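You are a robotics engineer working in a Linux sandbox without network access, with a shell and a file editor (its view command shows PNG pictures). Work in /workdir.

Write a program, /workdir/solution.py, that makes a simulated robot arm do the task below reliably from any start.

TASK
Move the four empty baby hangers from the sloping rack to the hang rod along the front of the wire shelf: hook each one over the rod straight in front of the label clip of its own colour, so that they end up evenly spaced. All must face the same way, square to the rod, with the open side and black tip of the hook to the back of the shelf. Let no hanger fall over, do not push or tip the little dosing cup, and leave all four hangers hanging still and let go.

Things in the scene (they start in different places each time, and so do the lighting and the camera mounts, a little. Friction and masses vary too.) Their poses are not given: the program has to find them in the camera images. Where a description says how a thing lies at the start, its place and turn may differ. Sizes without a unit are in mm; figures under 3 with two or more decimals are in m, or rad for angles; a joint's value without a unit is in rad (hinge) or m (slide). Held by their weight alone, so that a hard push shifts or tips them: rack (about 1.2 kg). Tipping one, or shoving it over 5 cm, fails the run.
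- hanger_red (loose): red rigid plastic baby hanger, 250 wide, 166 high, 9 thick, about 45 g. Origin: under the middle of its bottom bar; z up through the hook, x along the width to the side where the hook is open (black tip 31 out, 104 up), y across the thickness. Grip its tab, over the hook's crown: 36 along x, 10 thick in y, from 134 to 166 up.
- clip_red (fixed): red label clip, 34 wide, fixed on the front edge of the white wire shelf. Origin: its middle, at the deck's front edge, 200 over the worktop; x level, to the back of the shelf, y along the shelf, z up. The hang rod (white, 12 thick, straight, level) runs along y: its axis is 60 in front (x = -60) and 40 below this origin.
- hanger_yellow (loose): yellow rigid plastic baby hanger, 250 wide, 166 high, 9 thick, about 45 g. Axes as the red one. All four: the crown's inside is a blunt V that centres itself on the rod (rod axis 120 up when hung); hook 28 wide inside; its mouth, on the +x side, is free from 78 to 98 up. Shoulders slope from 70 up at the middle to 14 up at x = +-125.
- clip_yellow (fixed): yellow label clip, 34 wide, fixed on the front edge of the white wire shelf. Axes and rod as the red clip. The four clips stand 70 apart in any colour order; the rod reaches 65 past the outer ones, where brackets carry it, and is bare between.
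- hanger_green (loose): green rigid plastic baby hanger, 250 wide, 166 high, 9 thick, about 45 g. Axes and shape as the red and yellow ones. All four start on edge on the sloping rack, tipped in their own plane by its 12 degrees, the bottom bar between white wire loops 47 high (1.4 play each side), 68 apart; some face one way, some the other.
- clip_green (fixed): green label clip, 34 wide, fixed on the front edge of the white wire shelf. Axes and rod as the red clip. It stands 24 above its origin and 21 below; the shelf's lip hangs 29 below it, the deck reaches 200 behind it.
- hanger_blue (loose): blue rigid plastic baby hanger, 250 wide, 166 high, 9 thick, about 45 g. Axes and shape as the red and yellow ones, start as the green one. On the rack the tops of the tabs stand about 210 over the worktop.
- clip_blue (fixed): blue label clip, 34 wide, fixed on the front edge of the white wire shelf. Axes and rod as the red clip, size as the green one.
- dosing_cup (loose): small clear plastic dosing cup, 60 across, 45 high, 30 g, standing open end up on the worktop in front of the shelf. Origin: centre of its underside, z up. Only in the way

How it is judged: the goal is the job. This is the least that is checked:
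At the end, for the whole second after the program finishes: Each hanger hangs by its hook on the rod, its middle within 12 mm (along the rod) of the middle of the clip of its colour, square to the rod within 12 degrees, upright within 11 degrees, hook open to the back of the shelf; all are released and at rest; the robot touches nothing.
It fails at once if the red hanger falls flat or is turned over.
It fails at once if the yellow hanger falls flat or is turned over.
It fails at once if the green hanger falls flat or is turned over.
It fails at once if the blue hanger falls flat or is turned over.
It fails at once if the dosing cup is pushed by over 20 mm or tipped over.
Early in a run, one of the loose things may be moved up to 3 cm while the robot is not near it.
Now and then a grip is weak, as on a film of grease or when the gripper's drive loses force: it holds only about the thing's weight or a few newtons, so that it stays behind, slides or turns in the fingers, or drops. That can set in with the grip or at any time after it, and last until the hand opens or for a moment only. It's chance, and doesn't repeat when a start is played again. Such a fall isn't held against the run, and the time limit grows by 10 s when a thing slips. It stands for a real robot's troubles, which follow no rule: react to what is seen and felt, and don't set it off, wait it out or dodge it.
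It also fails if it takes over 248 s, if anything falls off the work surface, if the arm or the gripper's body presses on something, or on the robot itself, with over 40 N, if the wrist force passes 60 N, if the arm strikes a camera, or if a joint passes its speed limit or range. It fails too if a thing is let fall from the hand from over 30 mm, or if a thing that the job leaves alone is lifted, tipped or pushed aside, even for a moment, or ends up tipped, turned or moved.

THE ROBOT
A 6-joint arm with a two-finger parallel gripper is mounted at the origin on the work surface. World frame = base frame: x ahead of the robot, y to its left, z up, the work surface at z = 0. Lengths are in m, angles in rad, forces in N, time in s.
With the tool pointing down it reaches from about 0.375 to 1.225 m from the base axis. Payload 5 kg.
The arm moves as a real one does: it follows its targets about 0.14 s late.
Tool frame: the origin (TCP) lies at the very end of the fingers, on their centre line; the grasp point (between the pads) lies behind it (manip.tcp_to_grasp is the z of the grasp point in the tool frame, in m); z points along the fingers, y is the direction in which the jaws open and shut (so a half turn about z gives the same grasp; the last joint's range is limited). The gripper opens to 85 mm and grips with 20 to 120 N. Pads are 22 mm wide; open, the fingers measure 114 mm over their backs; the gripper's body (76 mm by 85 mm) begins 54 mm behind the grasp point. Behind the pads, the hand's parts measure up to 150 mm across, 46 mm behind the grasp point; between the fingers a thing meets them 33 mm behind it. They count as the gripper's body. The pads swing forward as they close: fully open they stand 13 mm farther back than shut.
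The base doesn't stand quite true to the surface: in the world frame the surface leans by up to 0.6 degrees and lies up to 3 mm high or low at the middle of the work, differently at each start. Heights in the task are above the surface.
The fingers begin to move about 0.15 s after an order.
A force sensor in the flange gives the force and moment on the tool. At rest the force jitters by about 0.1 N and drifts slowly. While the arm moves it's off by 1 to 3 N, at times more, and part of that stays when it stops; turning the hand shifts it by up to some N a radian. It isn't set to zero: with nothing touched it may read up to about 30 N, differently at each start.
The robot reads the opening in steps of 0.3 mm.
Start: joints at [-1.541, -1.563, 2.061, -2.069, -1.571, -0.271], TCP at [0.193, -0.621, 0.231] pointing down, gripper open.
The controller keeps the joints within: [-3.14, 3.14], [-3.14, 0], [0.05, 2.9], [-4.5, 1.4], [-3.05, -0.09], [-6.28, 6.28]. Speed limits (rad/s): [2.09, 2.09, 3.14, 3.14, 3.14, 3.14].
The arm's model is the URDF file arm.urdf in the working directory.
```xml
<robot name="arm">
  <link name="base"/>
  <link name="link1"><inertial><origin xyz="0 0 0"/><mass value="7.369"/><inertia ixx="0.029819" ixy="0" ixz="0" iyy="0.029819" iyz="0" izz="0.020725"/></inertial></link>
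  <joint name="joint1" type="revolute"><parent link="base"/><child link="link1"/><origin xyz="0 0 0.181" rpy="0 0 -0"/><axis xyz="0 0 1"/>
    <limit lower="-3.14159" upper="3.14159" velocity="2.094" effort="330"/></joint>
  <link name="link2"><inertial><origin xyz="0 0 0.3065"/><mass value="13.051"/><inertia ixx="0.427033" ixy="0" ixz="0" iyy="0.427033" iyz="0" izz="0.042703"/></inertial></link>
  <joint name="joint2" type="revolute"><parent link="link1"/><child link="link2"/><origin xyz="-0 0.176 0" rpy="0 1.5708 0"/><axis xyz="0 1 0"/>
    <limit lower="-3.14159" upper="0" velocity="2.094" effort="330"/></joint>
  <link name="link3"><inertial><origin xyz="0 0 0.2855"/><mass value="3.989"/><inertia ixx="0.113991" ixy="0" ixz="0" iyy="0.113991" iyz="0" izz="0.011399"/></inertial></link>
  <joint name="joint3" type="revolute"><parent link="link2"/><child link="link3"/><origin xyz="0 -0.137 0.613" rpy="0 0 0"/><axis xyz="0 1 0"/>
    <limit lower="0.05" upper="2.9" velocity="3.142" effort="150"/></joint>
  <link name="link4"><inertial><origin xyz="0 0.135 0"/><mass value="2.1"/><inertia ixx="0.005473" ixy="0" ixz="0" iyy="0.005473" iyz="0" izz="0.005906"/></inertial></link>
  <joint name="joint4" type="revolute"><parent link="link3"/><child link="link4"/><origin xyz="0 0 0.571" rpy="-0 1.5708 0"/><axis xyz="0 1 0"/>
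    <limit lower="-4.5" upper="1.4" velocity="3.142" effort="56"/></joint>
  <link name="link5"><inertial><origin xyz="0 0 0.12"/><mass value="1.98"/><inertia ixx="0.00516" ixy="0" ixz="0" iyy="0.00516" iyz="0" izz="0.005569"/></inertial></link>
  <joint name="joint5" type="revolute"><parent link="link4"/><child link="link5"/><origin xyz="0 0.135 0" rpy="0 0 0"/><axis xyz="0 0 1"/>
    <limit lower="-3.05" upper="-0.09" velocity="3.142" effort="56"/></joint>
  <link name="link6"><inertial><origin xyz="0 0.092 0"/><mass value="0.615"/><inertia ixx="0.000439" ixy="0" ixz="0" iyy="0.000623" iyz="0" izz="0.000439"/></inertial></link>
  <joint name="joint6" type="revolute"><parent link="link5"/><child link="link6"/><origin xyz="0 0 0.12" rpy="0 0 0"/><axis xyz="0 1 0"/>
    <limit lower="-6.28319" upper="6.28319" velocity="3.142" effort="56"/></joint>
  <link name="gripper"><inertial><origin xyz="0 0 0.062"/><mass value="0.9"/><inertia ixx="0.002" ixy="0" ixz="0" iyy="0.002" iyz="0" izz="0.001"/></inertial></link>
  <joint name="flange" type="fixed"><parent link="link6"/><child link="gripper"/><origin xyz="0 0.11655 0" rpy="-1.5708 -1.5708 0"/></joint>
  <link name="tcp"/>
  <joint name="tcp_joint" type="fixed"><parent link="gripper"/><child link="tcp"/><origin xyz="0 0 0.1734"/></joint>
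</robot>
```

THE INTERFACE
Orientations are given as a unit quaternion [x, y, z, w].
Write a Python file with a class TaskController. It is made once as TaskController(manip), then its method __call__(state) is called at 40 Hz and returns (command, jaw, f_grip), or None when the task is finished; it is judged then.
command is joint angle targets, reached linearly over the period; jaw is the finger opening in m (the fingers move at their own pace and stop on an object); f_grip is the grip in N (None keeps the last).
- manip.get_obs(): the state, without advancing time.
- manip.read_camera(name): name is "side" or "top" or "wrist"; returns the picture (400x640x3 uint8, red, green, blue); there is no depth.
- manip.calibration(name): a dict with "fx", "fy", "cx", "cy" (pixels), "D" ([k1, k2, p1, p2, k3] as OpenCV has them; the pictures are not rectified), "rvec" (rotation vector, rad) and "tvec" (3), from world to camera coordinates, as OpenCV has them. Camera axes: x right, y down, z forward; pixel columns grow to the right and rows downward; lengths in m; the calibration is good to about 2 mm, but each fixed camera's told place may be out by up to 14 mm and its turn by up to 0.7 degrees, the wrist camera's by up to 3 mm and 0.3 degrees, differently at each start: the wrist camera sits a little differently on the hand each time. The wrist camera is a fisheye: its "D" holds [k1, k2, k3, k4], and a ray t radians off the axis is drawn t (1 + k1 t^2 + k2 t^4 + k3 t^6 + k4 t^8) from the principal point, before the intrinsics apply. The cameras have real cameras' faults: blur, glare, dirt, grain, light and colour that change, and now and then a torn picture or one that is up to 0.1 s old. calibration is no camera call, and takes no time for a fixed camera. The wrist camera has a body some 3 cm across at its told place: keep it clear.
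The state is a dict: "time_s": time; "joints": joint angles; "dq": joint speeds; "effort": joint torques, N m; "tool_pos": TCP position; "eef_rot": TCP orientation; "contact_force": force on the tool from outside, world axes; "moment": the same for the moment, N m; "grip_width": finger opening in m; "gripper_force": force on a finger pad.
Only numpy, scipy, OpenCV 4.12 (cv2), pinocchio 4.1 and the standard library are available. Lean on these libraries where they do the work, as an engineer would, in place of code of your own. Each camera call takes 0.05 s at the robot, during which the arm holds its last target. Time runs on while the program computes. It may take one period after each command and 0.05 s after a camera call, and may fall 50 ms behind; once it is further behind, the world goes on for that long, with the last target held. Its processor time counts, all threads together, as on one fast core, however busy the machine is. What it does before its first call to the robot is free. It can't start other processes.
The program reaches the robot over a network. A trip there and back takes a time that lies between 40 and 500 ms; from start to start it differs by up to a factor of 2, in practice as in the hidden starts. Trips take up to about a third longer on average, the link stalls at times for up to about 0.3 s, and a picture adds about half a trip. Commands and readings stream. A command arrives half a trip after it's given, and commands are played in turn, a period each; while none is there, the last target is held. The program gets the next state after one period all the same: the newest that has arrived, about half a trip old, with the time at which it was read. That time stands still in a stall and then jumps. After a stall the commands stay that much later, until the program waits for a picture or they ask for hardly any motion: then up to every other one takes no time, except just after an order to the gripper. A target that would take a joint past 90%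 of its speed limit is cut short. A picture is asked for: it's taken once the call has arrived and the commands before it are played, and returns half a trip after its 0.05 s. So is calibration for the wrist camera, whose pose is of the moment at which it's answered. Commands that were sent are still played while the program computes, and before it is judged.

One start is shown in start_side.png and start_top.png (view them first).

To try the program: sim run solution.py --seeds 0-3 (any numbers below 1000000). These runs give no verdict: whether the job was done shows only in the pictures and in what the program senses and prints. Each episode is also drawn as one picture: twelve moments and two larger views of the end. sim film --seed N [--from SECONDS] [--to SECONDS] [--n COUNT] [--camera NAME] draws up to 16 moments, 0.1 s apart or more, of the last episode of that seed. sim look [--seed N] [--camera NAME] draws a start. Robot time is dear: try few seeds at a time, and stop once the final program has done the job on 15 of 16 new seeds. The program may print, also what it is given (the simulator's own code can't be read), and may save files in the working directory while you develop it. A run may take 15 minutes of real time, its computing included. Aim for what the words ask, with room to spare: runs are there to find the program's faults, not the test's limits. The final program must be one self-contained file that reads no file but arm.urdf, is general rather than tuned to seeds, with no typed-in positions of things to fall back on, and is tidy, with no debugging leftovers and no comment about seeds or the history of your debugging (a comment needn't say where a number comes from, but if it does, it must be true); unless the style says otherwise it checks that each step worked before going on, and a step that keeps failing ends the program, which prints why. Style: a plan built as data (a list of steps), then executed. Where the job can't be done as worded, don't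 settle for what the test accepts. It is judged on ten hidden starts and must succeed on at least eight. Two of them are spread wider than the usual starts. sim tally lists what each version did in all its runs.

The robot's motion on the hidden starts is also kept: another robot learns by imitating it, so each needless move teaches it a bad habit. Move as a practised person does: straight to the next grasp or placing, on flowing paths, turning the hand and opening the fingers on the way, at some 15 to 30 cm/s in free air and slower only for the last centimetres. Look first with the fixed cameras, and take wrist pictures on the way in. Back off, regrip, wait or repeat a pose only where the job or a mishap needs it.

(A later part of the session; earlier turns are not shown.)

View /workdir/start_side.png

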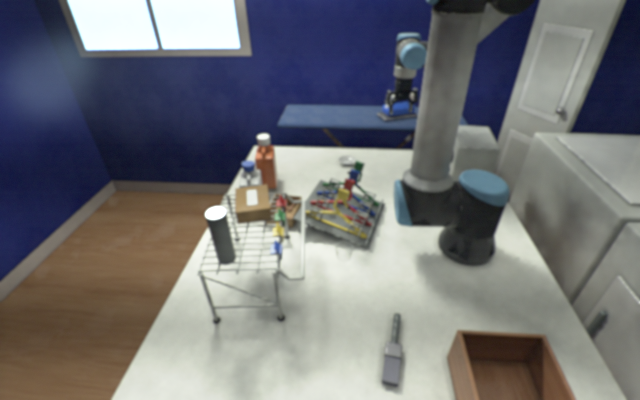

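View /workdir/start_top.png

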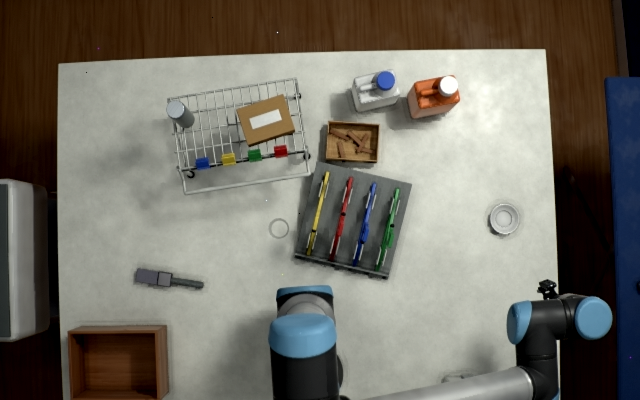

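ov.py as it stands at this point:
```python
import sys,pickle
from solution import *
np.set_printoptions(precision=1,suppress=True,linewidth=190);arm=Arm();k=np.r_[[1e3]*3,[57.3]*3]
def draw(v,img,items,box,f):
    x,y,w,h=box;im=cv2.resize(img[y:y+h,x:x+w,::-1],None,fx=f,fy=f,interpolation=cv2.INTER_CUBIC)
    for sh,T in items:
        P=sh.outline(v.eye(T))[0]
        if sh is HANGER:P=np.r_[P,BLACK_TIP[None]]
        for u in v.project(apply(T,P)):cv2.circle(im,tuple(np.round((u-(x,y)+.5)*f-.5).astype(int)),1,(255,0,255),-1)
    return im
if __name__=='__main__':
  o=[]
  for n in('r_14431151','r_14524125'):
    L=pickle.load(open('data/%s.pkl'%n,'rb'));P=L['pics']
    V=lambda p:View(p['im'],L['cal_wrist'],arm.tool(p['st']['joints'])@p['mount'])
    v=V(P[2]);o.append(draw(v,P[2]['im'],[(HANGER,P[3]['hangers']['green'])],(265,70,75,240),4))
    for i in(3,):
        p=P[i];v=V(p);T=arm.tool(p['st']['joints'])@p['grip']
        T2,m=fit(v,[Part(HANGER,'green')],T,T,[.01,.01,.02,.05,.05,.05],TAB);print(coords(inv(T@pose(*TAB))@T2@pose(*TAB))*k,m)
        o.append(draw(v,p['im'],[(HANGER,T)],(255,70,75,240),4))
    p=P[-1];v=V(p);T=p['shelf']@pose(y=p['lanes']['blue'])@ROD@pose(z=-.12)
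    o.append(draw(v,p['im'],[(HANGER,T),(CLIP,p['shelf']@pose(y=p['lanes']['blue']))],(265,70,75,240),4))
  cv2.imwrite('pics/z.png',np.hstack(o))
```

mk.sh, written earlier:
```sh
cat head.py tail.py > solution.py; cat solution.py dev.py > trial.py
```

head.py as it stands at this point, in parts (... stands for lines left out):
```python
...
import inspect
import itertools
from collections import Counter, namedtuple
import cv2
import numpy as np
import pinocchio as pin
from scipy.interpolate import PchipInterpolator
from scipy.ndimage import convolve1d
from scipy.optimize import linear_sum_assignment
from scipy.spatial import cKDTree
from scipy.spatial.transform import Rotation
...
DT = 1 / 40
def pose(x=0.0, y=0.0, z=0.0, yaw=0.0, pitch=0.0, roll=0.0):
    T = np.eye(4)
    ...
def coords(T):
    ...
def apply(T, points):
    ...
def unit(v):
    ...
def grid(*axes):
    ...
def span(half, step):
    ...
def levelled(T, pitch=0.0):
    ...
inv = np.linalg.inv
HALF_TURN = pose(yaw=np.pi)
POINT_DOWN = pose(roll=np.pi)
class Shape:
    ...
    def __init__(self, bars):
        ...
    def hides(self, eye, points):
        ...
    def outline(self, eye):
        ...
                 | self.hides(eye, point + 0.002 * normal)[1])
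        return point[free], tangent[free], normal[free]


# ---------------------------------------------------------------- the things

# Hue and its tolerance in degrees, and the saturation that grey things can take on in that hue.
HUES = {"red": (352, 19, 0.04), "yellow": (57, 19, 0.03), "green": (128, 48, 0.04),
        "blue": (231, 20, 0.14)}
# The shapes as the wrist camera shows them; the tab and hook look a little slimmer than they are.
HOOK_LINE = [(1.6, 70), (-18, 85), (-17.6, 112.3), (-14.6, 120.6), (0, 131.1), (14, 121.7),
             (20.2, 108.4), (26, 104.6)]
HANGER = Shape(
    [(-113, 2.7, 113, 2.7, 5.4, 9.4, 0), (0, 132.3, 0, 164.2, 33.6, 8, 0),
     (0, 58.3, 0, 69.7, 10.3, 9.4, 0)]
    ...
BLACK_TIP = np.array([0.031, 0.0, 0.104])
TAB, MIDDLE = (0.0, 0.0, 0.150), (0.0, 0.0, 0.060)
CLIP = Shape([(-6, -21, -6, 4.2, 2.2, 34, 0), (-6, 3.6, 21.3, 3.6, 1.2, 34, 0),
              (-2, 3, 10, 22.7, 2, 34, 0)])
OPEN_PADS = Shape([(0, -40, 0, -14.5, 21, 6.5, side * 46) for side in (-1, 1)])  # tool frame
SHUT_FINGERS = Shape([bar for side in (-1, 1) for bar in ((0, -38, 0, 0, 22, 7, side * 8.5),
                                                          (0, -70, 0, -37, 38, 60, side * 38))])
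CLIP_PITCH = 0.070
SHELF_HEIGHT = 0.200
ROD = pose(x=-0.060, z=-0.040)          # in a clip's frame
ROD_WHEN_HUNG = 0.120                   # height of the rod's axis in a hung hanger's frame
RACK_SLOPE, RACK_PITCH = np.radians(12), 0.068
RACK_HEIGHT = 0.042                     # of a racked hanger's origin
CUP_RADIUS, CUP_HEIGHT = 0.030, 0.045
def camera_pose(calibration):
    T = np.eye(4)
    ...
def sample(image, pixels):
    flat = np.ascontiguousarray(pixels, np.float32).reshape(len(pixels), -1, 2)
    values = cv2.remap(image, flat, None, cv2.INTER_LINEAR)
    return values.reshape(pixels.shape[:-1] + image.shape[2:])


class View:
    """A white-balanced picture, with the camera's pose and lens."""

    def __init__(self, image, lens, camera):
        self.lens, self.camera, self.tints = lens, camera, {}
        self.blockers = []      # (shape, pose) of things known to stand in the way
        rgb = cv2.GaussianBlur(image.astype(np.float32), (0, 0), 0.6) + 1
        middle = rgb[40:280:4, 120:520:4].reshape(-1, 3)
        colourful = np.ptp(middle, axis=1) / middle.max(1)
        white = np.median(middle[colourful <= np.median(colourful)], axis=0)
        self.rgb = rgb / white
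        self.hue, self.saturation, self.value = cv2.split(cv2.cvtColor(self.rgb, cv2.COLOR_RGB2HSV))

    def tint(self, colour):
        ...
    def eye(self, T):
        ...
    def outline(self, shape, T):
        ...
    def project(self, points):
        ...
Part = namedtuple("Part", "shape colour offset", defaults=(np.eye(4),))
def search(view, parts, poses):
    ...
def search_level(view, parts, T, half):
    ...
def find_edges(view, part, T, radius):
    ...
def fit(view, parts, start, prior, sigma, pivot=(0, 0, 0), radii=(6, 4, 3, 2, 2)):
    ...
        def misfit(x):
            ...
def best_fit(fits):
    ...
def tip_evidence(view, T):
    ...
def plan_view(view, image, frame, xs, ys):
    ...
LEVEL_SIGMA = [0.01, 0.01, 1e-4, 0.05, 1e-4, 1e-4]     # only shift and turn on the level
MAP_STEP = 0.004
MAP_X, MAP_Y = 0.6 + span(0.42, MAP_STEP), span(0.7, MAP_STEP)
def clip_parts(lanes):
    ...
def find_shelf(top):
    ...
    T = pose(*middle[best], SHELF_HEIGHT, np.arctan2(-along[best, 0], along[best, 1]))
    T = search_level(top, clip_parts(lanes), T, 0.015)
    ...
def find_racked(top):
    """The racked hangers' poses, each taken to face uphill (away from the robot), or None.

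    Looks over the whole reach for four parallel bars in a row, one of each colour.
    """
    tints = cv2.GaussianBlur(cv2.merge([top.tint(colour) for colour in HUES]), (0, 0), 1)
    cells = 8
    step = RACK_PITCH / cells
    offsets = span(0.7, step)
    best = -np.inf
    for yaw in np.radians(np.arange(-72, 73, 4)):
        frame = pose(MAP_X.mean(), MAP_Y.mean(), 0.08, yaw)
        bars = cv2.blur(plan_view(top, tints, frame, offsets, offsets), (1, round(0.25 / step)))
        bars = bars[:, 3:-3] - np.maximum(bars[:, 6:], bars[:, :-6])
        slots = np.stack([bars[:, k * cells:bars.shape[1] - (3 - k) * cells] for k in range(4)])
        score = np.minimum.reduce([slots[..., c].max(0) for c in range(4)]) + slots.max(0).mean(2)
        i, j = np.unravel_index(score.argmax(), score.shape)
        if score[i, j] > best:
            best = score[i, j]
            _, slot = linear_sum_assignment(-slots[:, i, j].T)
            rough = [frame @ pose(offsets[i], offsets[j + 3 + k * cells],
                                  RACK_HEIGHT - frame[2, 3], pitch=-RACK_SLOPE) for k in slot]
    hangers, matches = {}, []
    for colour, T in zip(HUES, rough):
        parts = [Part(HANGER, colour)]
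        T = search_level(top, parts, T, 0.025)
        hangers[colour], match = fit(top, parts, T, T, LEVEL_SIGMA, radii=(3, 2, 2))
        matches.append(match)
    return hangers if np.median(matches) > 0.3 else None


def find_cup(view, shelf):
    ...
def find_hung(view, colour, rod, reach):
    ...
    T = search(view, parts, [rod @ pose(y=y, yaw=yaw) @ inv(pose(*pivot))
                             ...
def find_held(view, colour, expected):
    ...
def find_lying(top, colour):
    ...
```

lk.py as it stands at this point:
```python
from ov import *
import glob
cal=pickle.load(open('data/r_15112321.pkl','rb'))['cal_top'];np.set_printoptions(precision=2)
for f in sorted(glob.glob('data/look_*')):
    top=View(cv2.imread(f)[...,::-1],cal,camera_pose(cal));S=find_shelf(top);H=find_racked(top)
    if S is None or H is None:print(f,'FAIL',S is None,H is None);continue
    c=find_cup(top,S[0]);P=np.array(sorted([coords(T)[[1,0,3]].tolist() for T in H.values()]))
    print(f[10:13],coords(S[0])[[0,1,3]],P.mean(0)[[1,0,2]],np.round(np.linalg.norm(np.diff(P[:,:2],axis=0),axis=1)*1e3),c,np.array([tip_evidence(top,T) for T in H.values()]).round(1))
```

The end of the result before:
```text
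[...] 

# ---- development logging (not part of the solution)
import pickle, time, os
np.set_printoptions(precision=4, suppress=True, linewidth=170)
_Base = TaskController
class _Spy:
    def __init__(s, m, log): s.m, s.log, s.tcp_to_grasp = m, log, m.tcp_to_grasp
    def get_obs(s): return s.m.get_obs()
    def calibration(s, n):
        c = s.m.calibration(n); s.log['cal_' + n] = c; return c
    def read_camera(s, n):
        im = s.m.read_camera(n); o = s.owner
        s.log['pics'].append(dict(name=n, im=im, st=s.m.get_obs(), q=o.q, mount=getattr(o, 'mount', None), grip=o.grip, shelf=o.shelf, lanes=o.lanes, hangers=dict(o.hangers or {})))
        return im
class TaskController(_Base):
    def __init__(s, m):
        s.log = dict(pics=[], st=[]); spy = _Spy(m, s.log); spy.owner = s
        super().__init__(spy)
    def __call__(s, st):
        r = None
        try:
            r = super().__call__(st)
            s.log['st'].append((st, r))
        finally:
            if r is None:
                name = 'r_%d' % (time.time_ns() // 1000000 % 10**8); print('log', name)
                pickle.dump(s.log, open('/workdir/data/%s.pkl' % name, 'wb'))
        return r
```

```bash
cd /workdir && export OMP_NUM_THREADS=1 OPENBLAS_NUM_THREADS=1; python3 lk.py; python3 - <<'E'
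import cv2,numpy as np
ims=[cv2.imread(f'data/look_{i}.png') for i in (115,123,117,121)]
cv2.imwrite('pics/z.png',np.vstack([np.hstack(ims[:2]),np.hstack(ims[2:])]))
E
```

View /workdir/pics/z.png

```text
100 [0.62 0.28 0.24] [ 0.56 -0.12 -0.01] [68. 69. 68.] [-0.28 -0.14] [ 2.  -1.4  0.6 -1.7]
101 [0.56 0.24 0.2 ] [ 0.43 -0.2  -0.03] [69. 70. 69.] [-0.14 -0.13] [ 1.6 -1.5  1.9 -1.4]
102 [0.6  0.17 0.13] [ 0.55 -0.28 -0.22] [67. 69. 67.] [-0.24 -0.1 ] [ 0.8 -1.3  1.  -1.3]
103 [0.62 0.2  0.09] [ 0.57 -0.15 -0.13] [69. 68. 69.] [-0.16 -0.11] [ 1.8 -0.8  1.2 -1.4]
104 [0.56 0.37 0.16] [ 0.5  -0.09  0.07] [70. 69. 69.] [-0.14 -0.23] [ 2.  -1.6  2.  -2. ]
105 [0.58 0.29 0.17] [ 0.48 -0.3  -0.16] [69. 69. 69.] [-0.21 -0.17] [ 1.1 -0.6  1.4 -1.6]
106 [0.56 0.15 0.19] [ 0.47 -0.27 -0.21] [69. 67. 69.] [-0.17 -0.09] [ 2.   0.   1.8 -0.7]
107 [0.55 0.28 0.26] [ 0.38 -0.29 -0.35] [68. 68. 68.] [-0.24 -0.2 ] [ 2.  -1.7  2.  -1.2]
108 [0.56 0.21 0.1 ] [ 0.48 -0.15 -0.34] [69. 69. 70.] [-0.14 -0.1 ] [ 0.9 -1.9  1.2 -1. ]
109 [0.59 0.28 0.11] [ 0.52 -0.31 -0.28] [67. 68. 68.] [-0.17 -0.2 ] [ 1.9 -1.7  2.  -1.8]
110 [0.55 0.27 0.19] [ 0.4  -0.25  0.  ] [69. 68. 70.] [-0.2  -0.18] [ 0.9 -1.5  1.1 -1.8]
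111 [0.61 0.24 0.11] [ 0.49 -0.22 -0.04] [68. 68. 68.] [-0.25 -0.14] [ 2.   0.   0.2 -1.7]
112 [ 0.61  0.2  -0.  ] [ 0.41 -0.21 -0.39] [70. 68. 68.] [-0.34 -0.11] [ 0.2 -0.7  0.  -1.1]
113 [0.65 0.17 0.21] [ 0.44 -0.3  -0.09] [68. 68. 69.] [-0.31 -0.1 ] [ 2.  -1.6  2.  -0.6]
114 [0.67 0.19 0.23] [ 0.58 -0.14 -0.35] [69. 70. 71.] [-0.3  -0.07] [ 0.  -1.   0.7 -1.2]
data/look_115.png FAIL True False
116 [0.6  0.26 0.36] [ 0.49 -0.29 -0.12] [68. 70. 69.] None [-0.  -1.3  0.  -0.8]
117 [0.55 0.13 0.13] [ 0.44 -0.22 -0.33] [73. 73. 66.] [-0.16 -0.09] [ 0.8  0.7  0.6 -0.8]
118 [0.62 0.24 0.1 ] [ 0.52 -0.35  0.03] [68. 69. 69.] None [ 1.2 -1.9  1.6 -0.9]
119 [0.57 0.23 0.06] [ 0.42 -0.24 -0.1 ] [70. 69. 70.] [-0.19 -0.16] [ 1.8 -1.   1.4 -1.8]
120 [0.64 0.16 0.24] [ 0.43 -0.21 -0.22] [68. 67. 69.] None [ 1.  -0.6  1.1 -1.1]
121 [0.56 0.16 0.22] [ 0.39 -0.34 -0.33] [68. 70. 70.] [-0.22 -0.04] [0.  0.6 0.  0. ]
122 [0.63 0.23 0.2 ] [ 0.5  -0.17 -0.33] [68. 69. 68.] [-0.22 -0.11] [ 0.  -1.3  0.  -1.3]
123 [0.63 0.16 0.06] [ 0.59 -0.26 -0.31] [101.  78.  67.] [-0.24 -0.06] [0.7 0.6 0.5 0.2]
124 [0.57 0.34 0.27] [ 0.4  -0.24 -0.17] [70. 68. 69.] [-0.27 -0.27] [ 1.3 -1.7  1.5 -1.4]
125 [0.59 0.28 0.17] [ 0.54 -0.21 -0.18] [68. 69. 68.] [-0.19 -0.24] [ 2.  -0.6  1.7 -1.2]
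126 [0.62 0.25 0.34] [ 0.46 -0.34 -0.06] [67. 68. 68.] [-0.25 -0.07] [ 1.  -0.6  1.1 -1.5]
127 [0.61 0.27 0.3 ] [ 0.55 -0.14 -0.03] [69. 67. 69.] [-0.22 -0.14] [ 0.6 -0.8  0.7 -2. ]
128 [0.55 0.21 0.14] [ 0.49 -0.24  0.02] [68. 68. 68.] [-0.13 -0.17] [ 1.3 -1.3  1.4 -2. ]
129 [0.63 0.15 0.34] [ 0.46 -0.36 -0.34] [67. 70. 67.] [-0.31 -0.07] [ 0.   0.   2.  -0.7]
130 [0.62 0.23 0.05] [ 0.54 -0.12 -0.01] [68. 68. 68.] [-0.23 -0.14] [ 1.9 -2.   2.  -1.8]
131 [0.6  0.13 0.04] [ 0.5  -0.3  -0.07] [69. 69. 68.] [-0.17 -0.05] [ 2.  -2.   2.  -1.8]
132 [0.59 0.23 0.33] [ 0.52 -0.12 -0.17] [69. 69. 69.] [-0.29 -0.07] [ 2.  -1.6  1.  -2. ]
133 [0.52 0.26 0.21] [ 0.4  -0.1  -0.03] [69. 68. 69.] [-0.19 -0.12] [ 2.   0.   2.  -0.1]
134 [0.58 0.33 0.28] [ 0.43 -0.29 -0.21] [67. 68. 69.] [-0.27 -0.2 ] [ 0.3 -2.   1.3 -1.9]
135 [0.51 0.26 0.36] [ 0.37 -0.25 -0.23] [69. 69. 68.] [-0.24 -0.06] [ 1.  -0.6  1.4 -1.3]
136 [0.62 0.23 0.07] [ 0.56 -0.14 -0.28] [68. 69. 68.] [-0.19 -0.13] [ 2.  -1.9  2.  -2. ]
137 [0.56 0.32 0.23] [ 0.48 -0.17  0.08] [68. 68. 68.] [-0.17 -0.23] [ 0.9 -0.5  0.6 -1.2]
138 [0.61 0.26 0.34] [ 0.49 -0.15  0.03] [68. 68. 67.] [-0.23 -0.11] [ 1.  -1.4  1.5 -1.9]
139 [0.56 0.14 0.13] [ 0.41 -0.32 -0.22] [67. 67. 68.] [-0.18  0.01] [ 0.8 -0.5  1.9 -0.9]
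```

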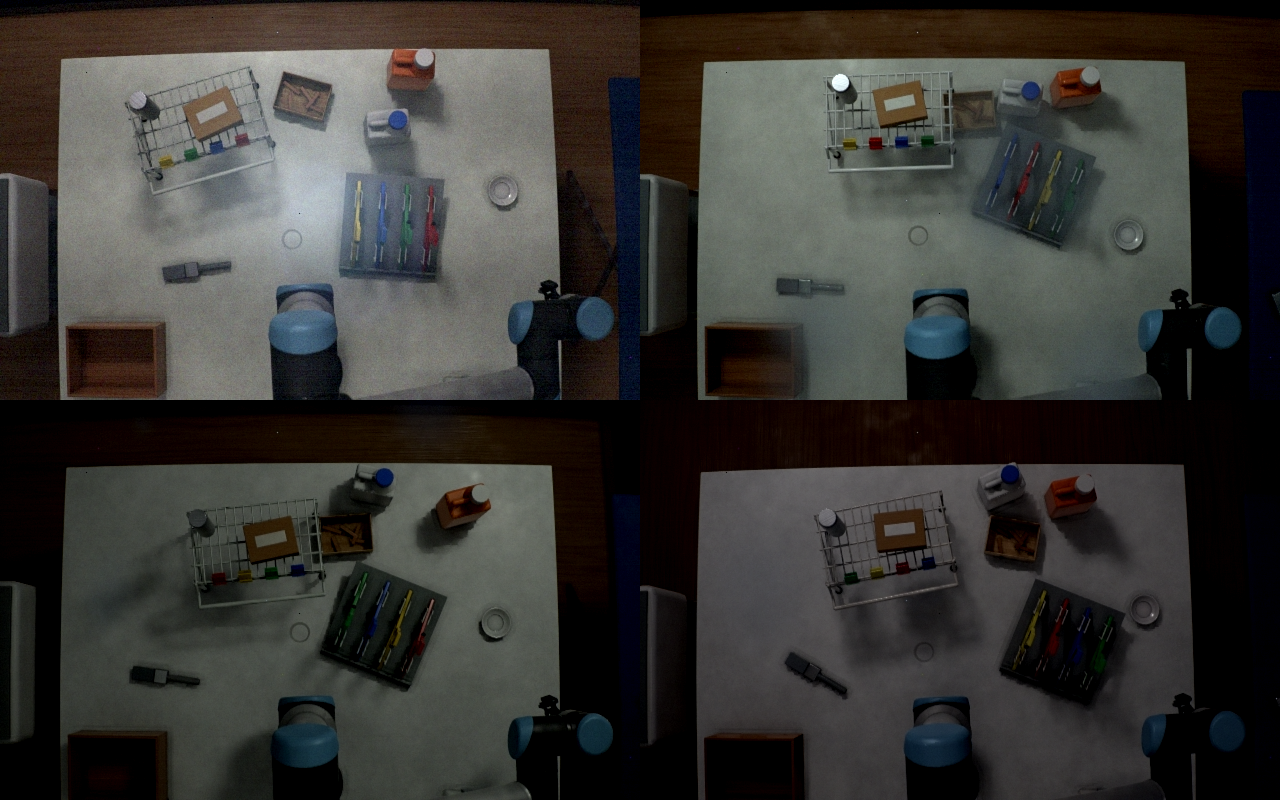

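```bash
cd /workdir && export OMP_NUM_THREADS=1 OPENBLAS_NUM_THREADS=1; cat > tv.py <<'E'
from ov import *
cal=pickle.load(open('data/r_15112321.pkl','rb'))['cal_top']
def relative(v):
    small=v.rgb[::2,::2]
    bg=cv2.medianBlur(np.uint8(np.clip(small*100,0,255)),21).astype(np.float32)/100
    bg=cv2.resize(cv2.blur(bg,(5,5)),(640,400))
    v.rgb=np.maximum(v.rgb-(bg-bg.mean(2,keepdims=True)),0.01)
    v.hue,v.saturation,v.value=cv2.split(cv2.cvtColor(v.rgb,cv2.COLOR_RGB2HSV));v.tints={}
rows=[]
for i in (115,123,117):
    im=cv2.imread(f'data/look_{i}.png');row=[]
    for r in (0,1):
        v=View(im[...,::-1],cal,camera_pose(cal))
        if r:relative(v)
        t=sum(v.tint(c)[...,None]*np.array(b) for c,b in zip(HUES,((0,0,255),(0,255,255),(0,255,0),(255,100,0))))
        row.append(cv2.resize(np.uint8(np.clip(t,0,255))[110:290,130:480],None,fx=2,fy=2))
    rows.append(np.hstack(row))
cv2.imwrite('pics/z.png',np.vstack(rows))
E
python3 tv.py
```

View /workdir/pics/z.png

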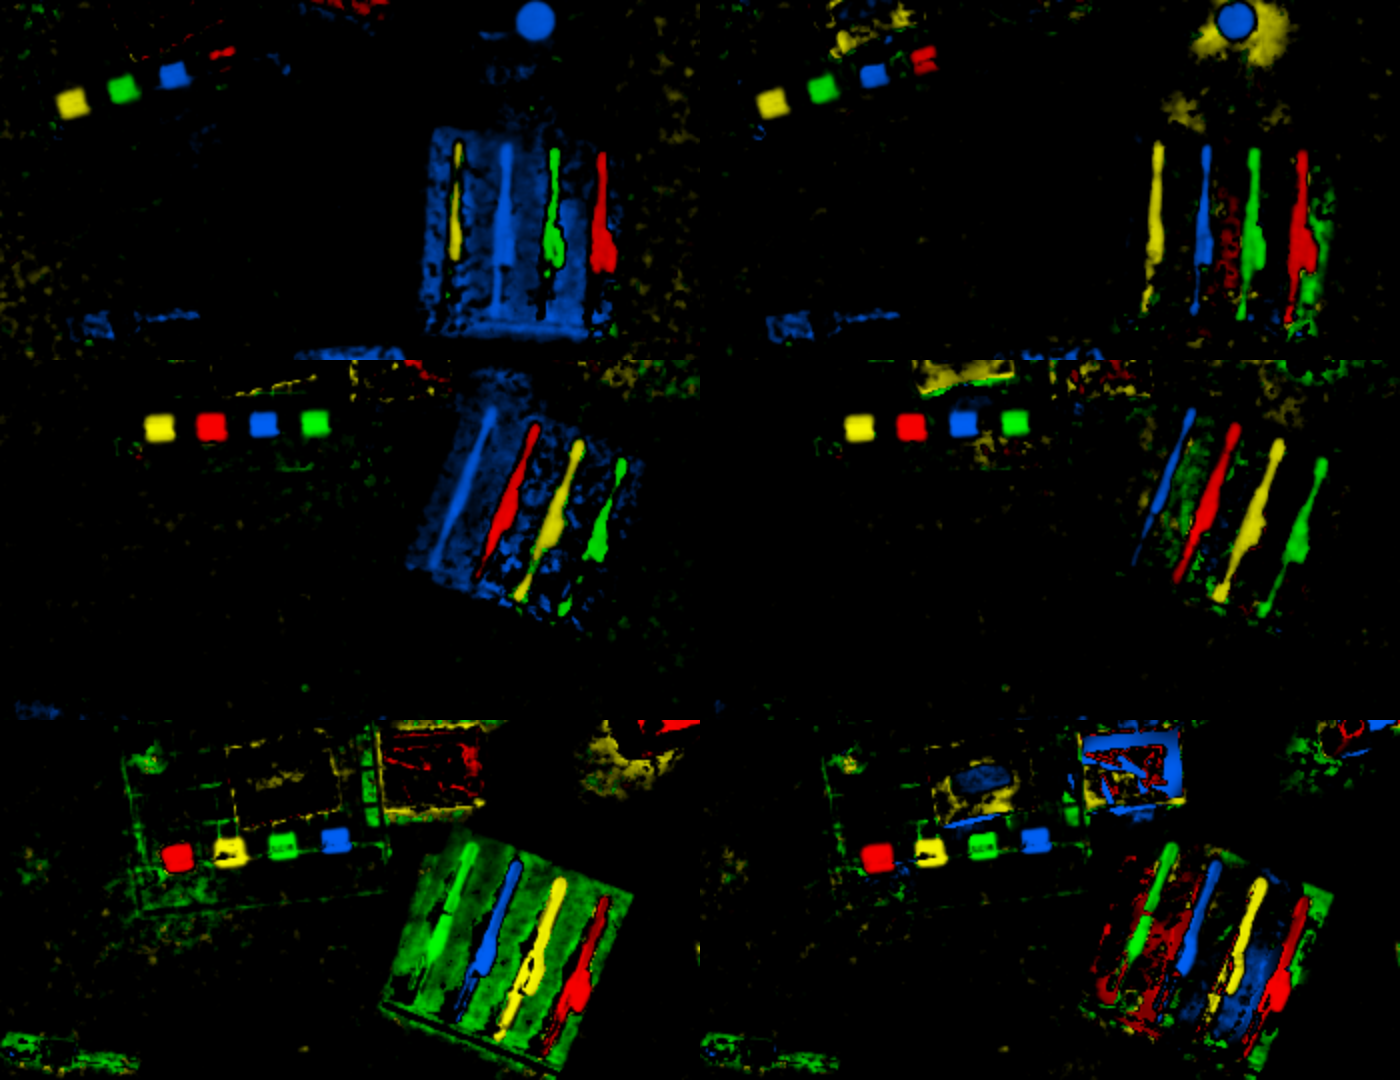

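```bash
cd /workdir && export OMP_NUM_THREADS=1 OPENBLAS_NUM_THREADS=1; cp head.py head_v1.py; cp tail.py tail_v1.py; python3 - <<'E'
s=open('head.py').read()
s=s.replace('''    """A white-balanced picture, with the camera's pose and lens."""

    def __init__(self, image, lens, camera):''','''    """A white-balanced picture, with the camera's pose and lens.

    Glare and haze lay a coloured veil over parts of a picture. It is measured, and taken off,
    in patches of the given size in pixels, which must be much larger than the things sought.
    """

    def __init__(self, image, lens, camera, patch=0):''')
s=s.replace('''        self.rgb = rgb / white
        self.hue, self.saturation, self.value = cv2.split(cv2.cvtColor(self.rgb, cv2.COLOR_RGB2HSV))
''','''        self.rgb = rgb = rgb / white
        if patch:
            chroma = (rgb - rgb.mean(2, keepdims=True))[::2, ::2]
            veil = cv2.medianBlur(np.uint8(np.clip(128.5 + 800 * chroma, 0, 255)), patch // 2 | 1)
            veil = cv2.blur((veil.astype(np.float32) - 128) / 800, (5, 5))
            rgb = np.maximum(rgb - cv2.resize(veil, image.shape[1::-1]), 0.01)
        self.hue, self.saturation, self.value = cv2.split(cv2.cvtColor(rgb, cv2.COLOR_RGB2HSV))
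''')
s=s.replace('''            rough = [frame @ pose(offsets[i], offsets[j + 3 + k * cells],
                                  RACK_HEIGHT - frame[2, 3], pitch=-RACK_SLOPE) for k in slot]
    hangers, matches = {}, []
    for colour, T in zip(HUES, rough):
        parts = [Part(HANGER, colour)]
        T = search_level(top, parts, T, 0.025)
''','''            rack = frame @ pose(offsets[i], offsets[j + 3], RACK_HEIGHT - frame[2, 3])
            row = [Part(HANGER, colour, pose(y=k * RACK_PITCH, pitch=-RACK_SLOPE))
                   for colour, k in zip(HUES, slot)]
    rack = search(top, row, [rack @ pose(x, y, yaw=yaw) for x, y, yaw in itertools.product(
        span(0.09, 0.006), span(0.016, 0.004), span(0.03, 0.03))])
    hangers, matches = {}, []
    for _, colour, slot in row:
        parts = [Part(HANGER, colour)]
        T = search_level(top, parts, rack @ slot, 0.02)
''')
s=s.replace('"red": (352, 19, 0.04)','"red": (348, 23, 0.04)')
open('head.py','w').write(s)
E
sh mk.sh
cat > lk.py <<'E'
from ov import *
import glob,solution,time
patch=int(sys.argv[1])
ms=[];f0=solution.fit
def f(*a,**k):
    r=f0(*a,**k);ms.append(r[1]);return r
solution.fit=f
cal0=pickle.load(open('data/r_15112321.pkl','rb'))['cal_top'];np.set_printoptions(precision=2)
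items=[(f[10:13],cv2.imread(f)[...,::-1],cal0) for f in sorted(glob.glob('data/look_*'))]
seen=set()
for fn in sorted(glob.glob('data/r_*')):
    d=pickle.load(open(fn,'rb'));cal=d['cal_top'];key=tuple(cal['tvec'])
    if key in seen:continue
    seen.add(key);items.append((fn[7:15],[p for p in d['pics'] if p['name']=='top'][0]['im'],cal))
A=[]
for n,im,cal in items:
    ms.clear();t=time.time();top=View(im,cal,camera_pose(cal),patch);S=find_shelf(top);H=find_racked(top);t=time.time()-t
    if S is None or H is None:print(n,'FAIL',S is None,H is None,np.array(ms));continue
    c=find_cup(top,S[0]);P=np.array(sorted([coords(T)[[1,0,3]].tolist() for T in H.values()]));A.append(ms[:])
    print(n,'%.1fs'%t,coords(S[0])[[0,1,3]],P.mean(0)[[1,0,2]],np.round(np.linalg.norm(np.diff(P[:,:2],axis=0),axis=1)*1e3),c,np.array([tip_evidence(top,T) for T in H.values()]).round(1),np.array(ms))
print(np.mean(A,0),np.min(A,0))
E
python3 lk.py 0 >a0.txt & python3 lk.py 60 > a1.txt; wait; cat a1.txt; tail -1 a0.txt; grep -E "^(115|117|121|123)|FAIL" a0.txt
```

```text
100 0.3s [0.62 0.28 0.24] [ 0.56 -0.12 -0.01] [68. 69. 68.] [-0.28 -0.14] [ 2.  -1.4  0.6 -1.7] [0.91 0.99 0.88 0.85 0.82]
101 0.3s [0.56 0.24 0.2 ] [ 0.43 -0.2  -0.03] [69. 70. 69.] [-0.14 -0.13] [ 1.5 -1.5  1.8 -1.5] [0.88 0.88 0.95 0.92 0.81]
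102 0.2s [0.6  0.17 0.13] [ 0.55 -0.28 -0.22] [67. 68. 67.] [-0.24 -0.1 ] [ 0.6 -1.3  1.  -1.4] [0.86 0.9  0.96 0.93 0.89]
103 0.3s [0.62 0.2  0.09] [ 0.57 -0.15 -0.14] [69. 68. 69.] [-0.16 -0.11] [ 1.7 -1.3  1.2 -1.3] [0.79 0.77 0.99 0.97 0.92]
104 0.3s [0.56 0.37 0.16] [ 0.5  -0.09  0.06] [70. 69. 68.] [-0.14 -0.23] [ 2.  -1.6  2.  -2. ] [0.83 0.86 0.86 0.92 0.94]
105 0.3s [0.58 0.29 0.16] [ 0.48 -0.3  -0.16] [68. 69. 68.] [-0.21 -0.17] [ 0.9 -0.4  1.4 -1.5] [0.87 0.88 0.81 0.85 0.76]
106 0.3s [0.56 0.15 0.19] [ 0.47 -0.27 -0.21] [69. 67. 69.] [-0.17 -0.09] [ 2.   0.   1.9 -0.8] [0.93 0.88 0.63 0.94 0.76]
107 0.2s [0.55 0.28 0.26] [ 0.38 -0.29 -0.35] [68. 68. 68.] [-0.24 -0.2 ] [ 2.  -1.7  2.  -1.3] [0.92 0.94 0.83 0.89 0.81]
108 0.3s [0.56 0.21 0.1 ] [ 0.48 -0.15 -0.34] [69. 69. 70.] [-0.14 -0.1 ] [ 0.9 -2.   1.2 -1. ] [0.93 0.85 0.96 0.95 0.99]
109 0.3s [0.59 0.28 0.11] [ 0.52 -0.31 -0.28] [67. 69. 68.] [-0.17 -0.2 ] [ 1.9 -1.7  2.  -1.8] [0.84 0.74 0.74 0.81 0.7 ]
110 0.2s [0.55 0.27 0.18] [ 0.4  -0.25  0.  ] [69. 69. 70.] [-0.2  -0.18] [ 1.  -1.6  1.  -1.7] [0.84 0.91 0.88 0.59 0.85]
111 0.2s [0.61 0.23 0.11] [ 0.49 -0.22 -0.04] [68. 69. 68.] [-0.25 -0.14] [ 2.   0.   0.  -1.7] [0.92 0.6  0.74 0.77 0.7 ]
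112 0.2s [0.61 0.2  0.  ] [ 0.41 -0.21 -0.38] [69. 70. 67.] [-0.34 -0.11] [ 0.2 -0.7  0.  -1.4] [0.85 0.92 0.79 0.77 0.65]
113 0.3s [0.65 0.17 0.21] [ 0.44 -0.3  -0.09] [68. 68. 68.] [-0.31 -0.1 ] [ 2.  -1.4  2.  -0.6] [0.98 0.86 0.77 0.9  0.9 ]
114 0.3s [0.67 0.19 0.23] [ 0.58 -0.14 -0.35] [69. 70. 72.] [-0.3  -0.07] [ 0.  -1.2  0.8 -1.1] [0.85 0.61 0.83 0.76 0.77]
115 0.2s [0.61 0.28 0.31] [ 0.43 -0.24 -0.04] [69. 70. 68.] [-0.28 -0.16] [ 1.  -0.6  0.7 -0.8] [0.87 0.73 0.66 0.86 0.89]
116 0.3s [0.6  0.26 0.36] [ 0.49 -0.29 -0.12] [69. 69. 69.] None [ 0.  -1.1  0.1 -1. ] [0.81 0.87 0.75 0.84 0.85]
117 0.2s [0.55 0.13 0.14] [ 0.43 -0.22 -0.32] [68. 68. 68.] [-0.16 -0.09] [ 0.9 -0.1  0.4 -0.7] [0.85 0.73 0.74 0.61 0.7 ]
118 0.2s [0.62 0.24 0.1 ] [ 0.52 -0.34  0.03] [68. 69. 69.] None [ 1.4 -1.8  1.6 -1. ] [0.84 0.73 0.8  0.83 0.78]
119 0.2s [0.57 0.23 0.06] [ 0.42 -0.24 -0.09] [70. 69. 70.] [-0.19 -0.16] [ 1.7 -0.9  1.4 -1.9] [0.86 0.85 0.91 0.91 0.81]
120 0.3s [0.64 0.16 0.24] [ 0.43 -0.21 -0.22] [68. 68. 68.] None [ 1.  -0.6  1.1 -1.2] [0.95 0.87 0.77 0.92 0.75]
121 0.3s [0.56 0.15 0.21] [ 0.38 -0.33 -0.33] [68. 69. 69.] [-0.22 -0.04] [0. 0. 0. 0.] [0.91 0.71 0.82 0.48 0.54]
122 0.3s [0.63 0.23 0.2 ] [ 0.5  -0.17 -0.33] [69. 69. 68.] [-0.22 -0.11] [ 0.  -1.3  0.  -1.2] [0.96 0.79 0.91 0.72 0.89]
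123 0.3s [0.63 0.16 0.06] [ 0.55 -0.25 -0.35] [68. 67. 68.] [-0.24 -0.06] [ 0.8 -1.2  0.3 -1.7] [0.94 0.81 0.85 0.8  0.99]
124 0.3s [0.57 0.34 0.27] [ 0.4  -0.24 -0.17] [69. 69. 68.] [-0.27 -0.27] [ 1.3 -1.6  1.3 -1.4] [0.9  0.92 0.81 0.9  0.84]
125 0.2s [0.59 0.28 0.17] [ 0.54 -0.21 -0.18] [68. 69. 68.] [-0.19 -0.24] [ 1.9 -0.6  1.8 -1.2] [0.89 0.9  0.8  0.99 0.91]
126 0.3s [0.62 0.25 0.34] [ 0.46 -0.34 -0.06] [68. 68. 68.] [-0.25 -0.07] [ 1.  -0.7  1.1 -1.5] [0.92 0.85 0.83 0.75 0.87]
127 0.3s [0.61 0.27 0.3 ] [ 0.55 -0.14 -0.04] [69. 67. 68.] [-0.22 -0.14] [ 0.5 -0.5  0.7 -2. ] [0.95 0.9  0.61 0.83 0.84]
128 0.3s [0.55 0.21 0.14] [ 0.49 -0.24  0.02] [68. 68. 68.] [-0.13 -0.17] [ 1.3 -1.2  1.3 -1.9] [0.9  0.78 0.83 0.79 0.88]
129 0.3s [0.63 0.15 0.34] [ 0.46 -0.36 -0.33] [68. 69. 67.] [-0.31 -0.07] [ 0.   0.   2.  -0.6] [0.92 0.76 0.71 0.72 0.73]
130 0.3s [0.62 0.23 0.05] [ 0.54 -0.12 -0.01] [68. 68. 68.] [-0.23 -0.14] [ 1.9 -2.   2.  -1.9] [0.83 0.95 0.98 0.94 0.85]
131 0.3s [0.6  0.13 0.04] [ 0.5  -0.3  -0.07] [69. 69. 68.] [-0.17 -0.05] [ 2.  -1.9  2.  -1.8] [0.86 0.91 0.95 0.91 0.82]
132 0.2s [0.59 0.23 0.34] [ 0.52 -0.12 -0.17] [69. 68. 69.] [-0.29 -0.07] [ 2.  -1.7  1.1 -2. ] [0.86 0.99 0.93 0.93 0.98]
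133 0.3s [0.52 0.26 0.21] [ 0.4  -0.1  -0.03] [69. 68. 70.] [-0.19 -0.12] [2. 0. 2. 0.] [0.87 0.95 0.94 0.94 0.74]
134 0.3s [0.58 0.33 0.28] [ 0.43 -0.29 -0.21] [67. 68. 69.] [-0.27 -0.2 ] [ 0.3 -2.   1.3 -2. ] [0.82 0.75 0.79 0.77 0.77]
135 0.3s [0.51 0.26 0.36] [ 0.37 -0.25 -0.23] [69. 68. 68.] [-0.24 -0.06] [ 1.  -0.6  1.4 -1.4] [0.82 0.83 0.89 0.85 0.94]
136 0.3s [0.62 0.23 0.07] [ 0.56 -0.14 -0.28] [68. 69. 68.] [-0.19 -0.13] [ 2. -2.  2. -2.] [0.85 0.94 0.87 0.99 0.99]
137 0.2s [0.56 0.32 0.23] [ 0.48 -0.17  0.08] [68. 68. 68.] [-0.17 -0.23] [ 0.9 -0.5  0.5 -1.2] [0.93 0.83 0.94 0.97 0.89]
138 0.2s [0.61 0.26 0.34] [ 0.49 -0.15  0.03] [68. 68. 68.] [-0.23 -0.11] [ 0.9 -1.2  1.5 -1.8] [0.96 0.99 0.94 0.86 0.9 ]
139 0.2s [0.56 0.14 0.12] [ 0.41 -0.32 -0.22] [67. 67. 68.] [-0.18  0.01] [ 0.8 -0.5  1.9 -0.9] [0.92 0.79 0.72 0.8  0.81]
14431151 0.2s [0.68 0.15 0.11] [ 0.43 -0.32 -0.41] [68. 68. 68.] [-0.29 -0.06] [ 1.3 -1.1  1.3 -1.9] [0.89 0.89 0.78 0.9  0.79]
14517614 0.3s [0.56 0.32 0.07] [ 0.47 -0.16 -0.22] [67. 68. 67.] [-0.18 -0.2 ] [ 2.  -0.7  1.3 -1.4] [0.87 0.97 0.94 0.9  0.81]
14521778 0.2s [0.65 0.27 0.23] [ 0.57 -0.11  0.04] [68. 68. 68.] [-0.26 -0.1 ] [ 2.  -0.8  1.9 -1.7] [0.92 0.95 0.89 0.92 0.99]
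14524125 0.2s [ 0.56  0.15 -0.01] [ 0.49 -0.2  -0.15] [68. 68. 68.] [-0.12 -0.12] [ 2.  -1.6  2.  -1.6] [0.77 0.91 0.97 0.94 0.79]
14524489 0.2s [0.61 0.27 0.06] [ 0.4  -0.34 -0.31] [67. 67. 68.] [-0.27 -0.26] [ 1.3 -0.3  1.  -1. ] [0.89 0.77 0.66 0.85 0.75]
15086095 0.2s [0.57 0.33 0.07] [ 0.47 -0.15 -0.22] [68. 67. 68.] [-0.19 -0.19] [ 1.4 -1.4  0.8 -1.5] [0.87 0.88 0.95 0.87 0.87]
15112321 0.3s [0.68 0.09 0.18] [ 0.51 -0.35  0.02] [68. 68. 68.] [-0.25  0.07] [ 1.4 -1.   1.9 -1.9] [0.97 0.86 0.61 0.87 0.74]
15113243 0.3s [0.58 0.2  0.25] [ 0.52 -0.14 -0.11] [67. 69. 68.] [-0.15 -0.08] [ 1.3 -0.9  0.9 -2. ] [0.81 0.88 0.78 0.85 0.91]
15228789 0.2s [ 0.5   0.11 -0.01] [ 0.43 -0.3   0.01] [68. 68. 67.] [-0.15 -0.04] [ 0.6 -0.1  0.7 -0.6] [0.84 0.96 0.28 0.9  0.6 ]
15273227 0.3s [0.61 0.28 0.24] [ 0.51 -0.23 -0.05] [67. 68. 68.] None [ 1.6 -1.3  1.3 -1.6] [0.81 0.98 0.9  0.85 0.77]
15277181 0.3s [0.51 0.31 0.06] [ 0.4  -0.25 -0.28] [68. 67. 68.] [-0.11 -0.19] [ 1.2 -0.8  1.  -1.5] [0.79 0.9  0.79 0.9  0.83]
15279522 0.3s [0.58 0.32 0.04] [ 0.49 -0.16 -0.32] [68. 67. 68.] [-0.12 -0.25] [ 1.  -2.   1.1 -1.6] [0.76 0.91 0.86 0.83 0.75]
15284999 0.2s [0.57 0.3  0.31] [ 0.5  -0.18 -0.04] [67. 69. 69.] [-0.15 -0.15] [ 1.9  0.   2.  -0.7] [0.86 0.88 0.7  0.86 0.64]
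15333607 0.3s [0.61 0.32 0.07] [ 0.47 -0.22 -0.16] [68. 68. 68.] [-0.17 -0.23] [ 1.6 -1.   2.  -1.8] [0.82 0.89 0.85 0.88 0.92]
15337346 0.2s [0.54 0.2  0.29] [ 0.47 -0.15 -0.05] [68. 68. 68.] [-0.16 -0.09] [ 1.2 -2.   0.9 -2. ] [0.88 0.94 0.99 0.86 0.89]
15347218 0.3s [0.58 0.24 0.17] [ 0.48 -0.19 -0.01] [68. 68. 68.] [-0.23 -0.18] [ 1.4 -1.5  1.7 -2. ] [0.79 0.91 0.81 0.82 0.81]
[0.87 0.86 0.82 0.85 0.82] [0.76 0.6  0.28 0.48 0.54]
[0.86 0.85 0.82 0.83 0.81] [0.58 0.58 0.36 0.49 0.57]
115 0.3s [0.61 0.28 0.3 ] [ 0.43 -0.24 -0.04] [71. 67. 69.] [-0.28 -0.16] [ 0.9 -0.6  0.2 -0.7] [0.72 0.63 0.56 0.58 0.7 ]
117 0.3s [0.55 0.13 0.13] [ 0.43 -0.22 -0.33] [69. 69. 67.] [-0.16 -0.09] [ 0.8 -0.4 -0.8 -0.8] [0.84 0.68 0.74 0.59 0.69]
121 0.3s [0.56 0.16 0.22] [ 0.38 -0.33 -0.33] [68. 69. 70.] [-0.22 -0.04] [0. 0. 0. 0.] [0.91 0.71 0.83 0.49 0.57]
123 0.2s [0.63 0.16 0.06] [ 0.55 -0.25 -0.34] [67. 66. 69.] [-0.24 -0.06] [ 0.3 -1.2  0.3 -1.5] [0.95 0.71 0.83 0.7  0.92]
```

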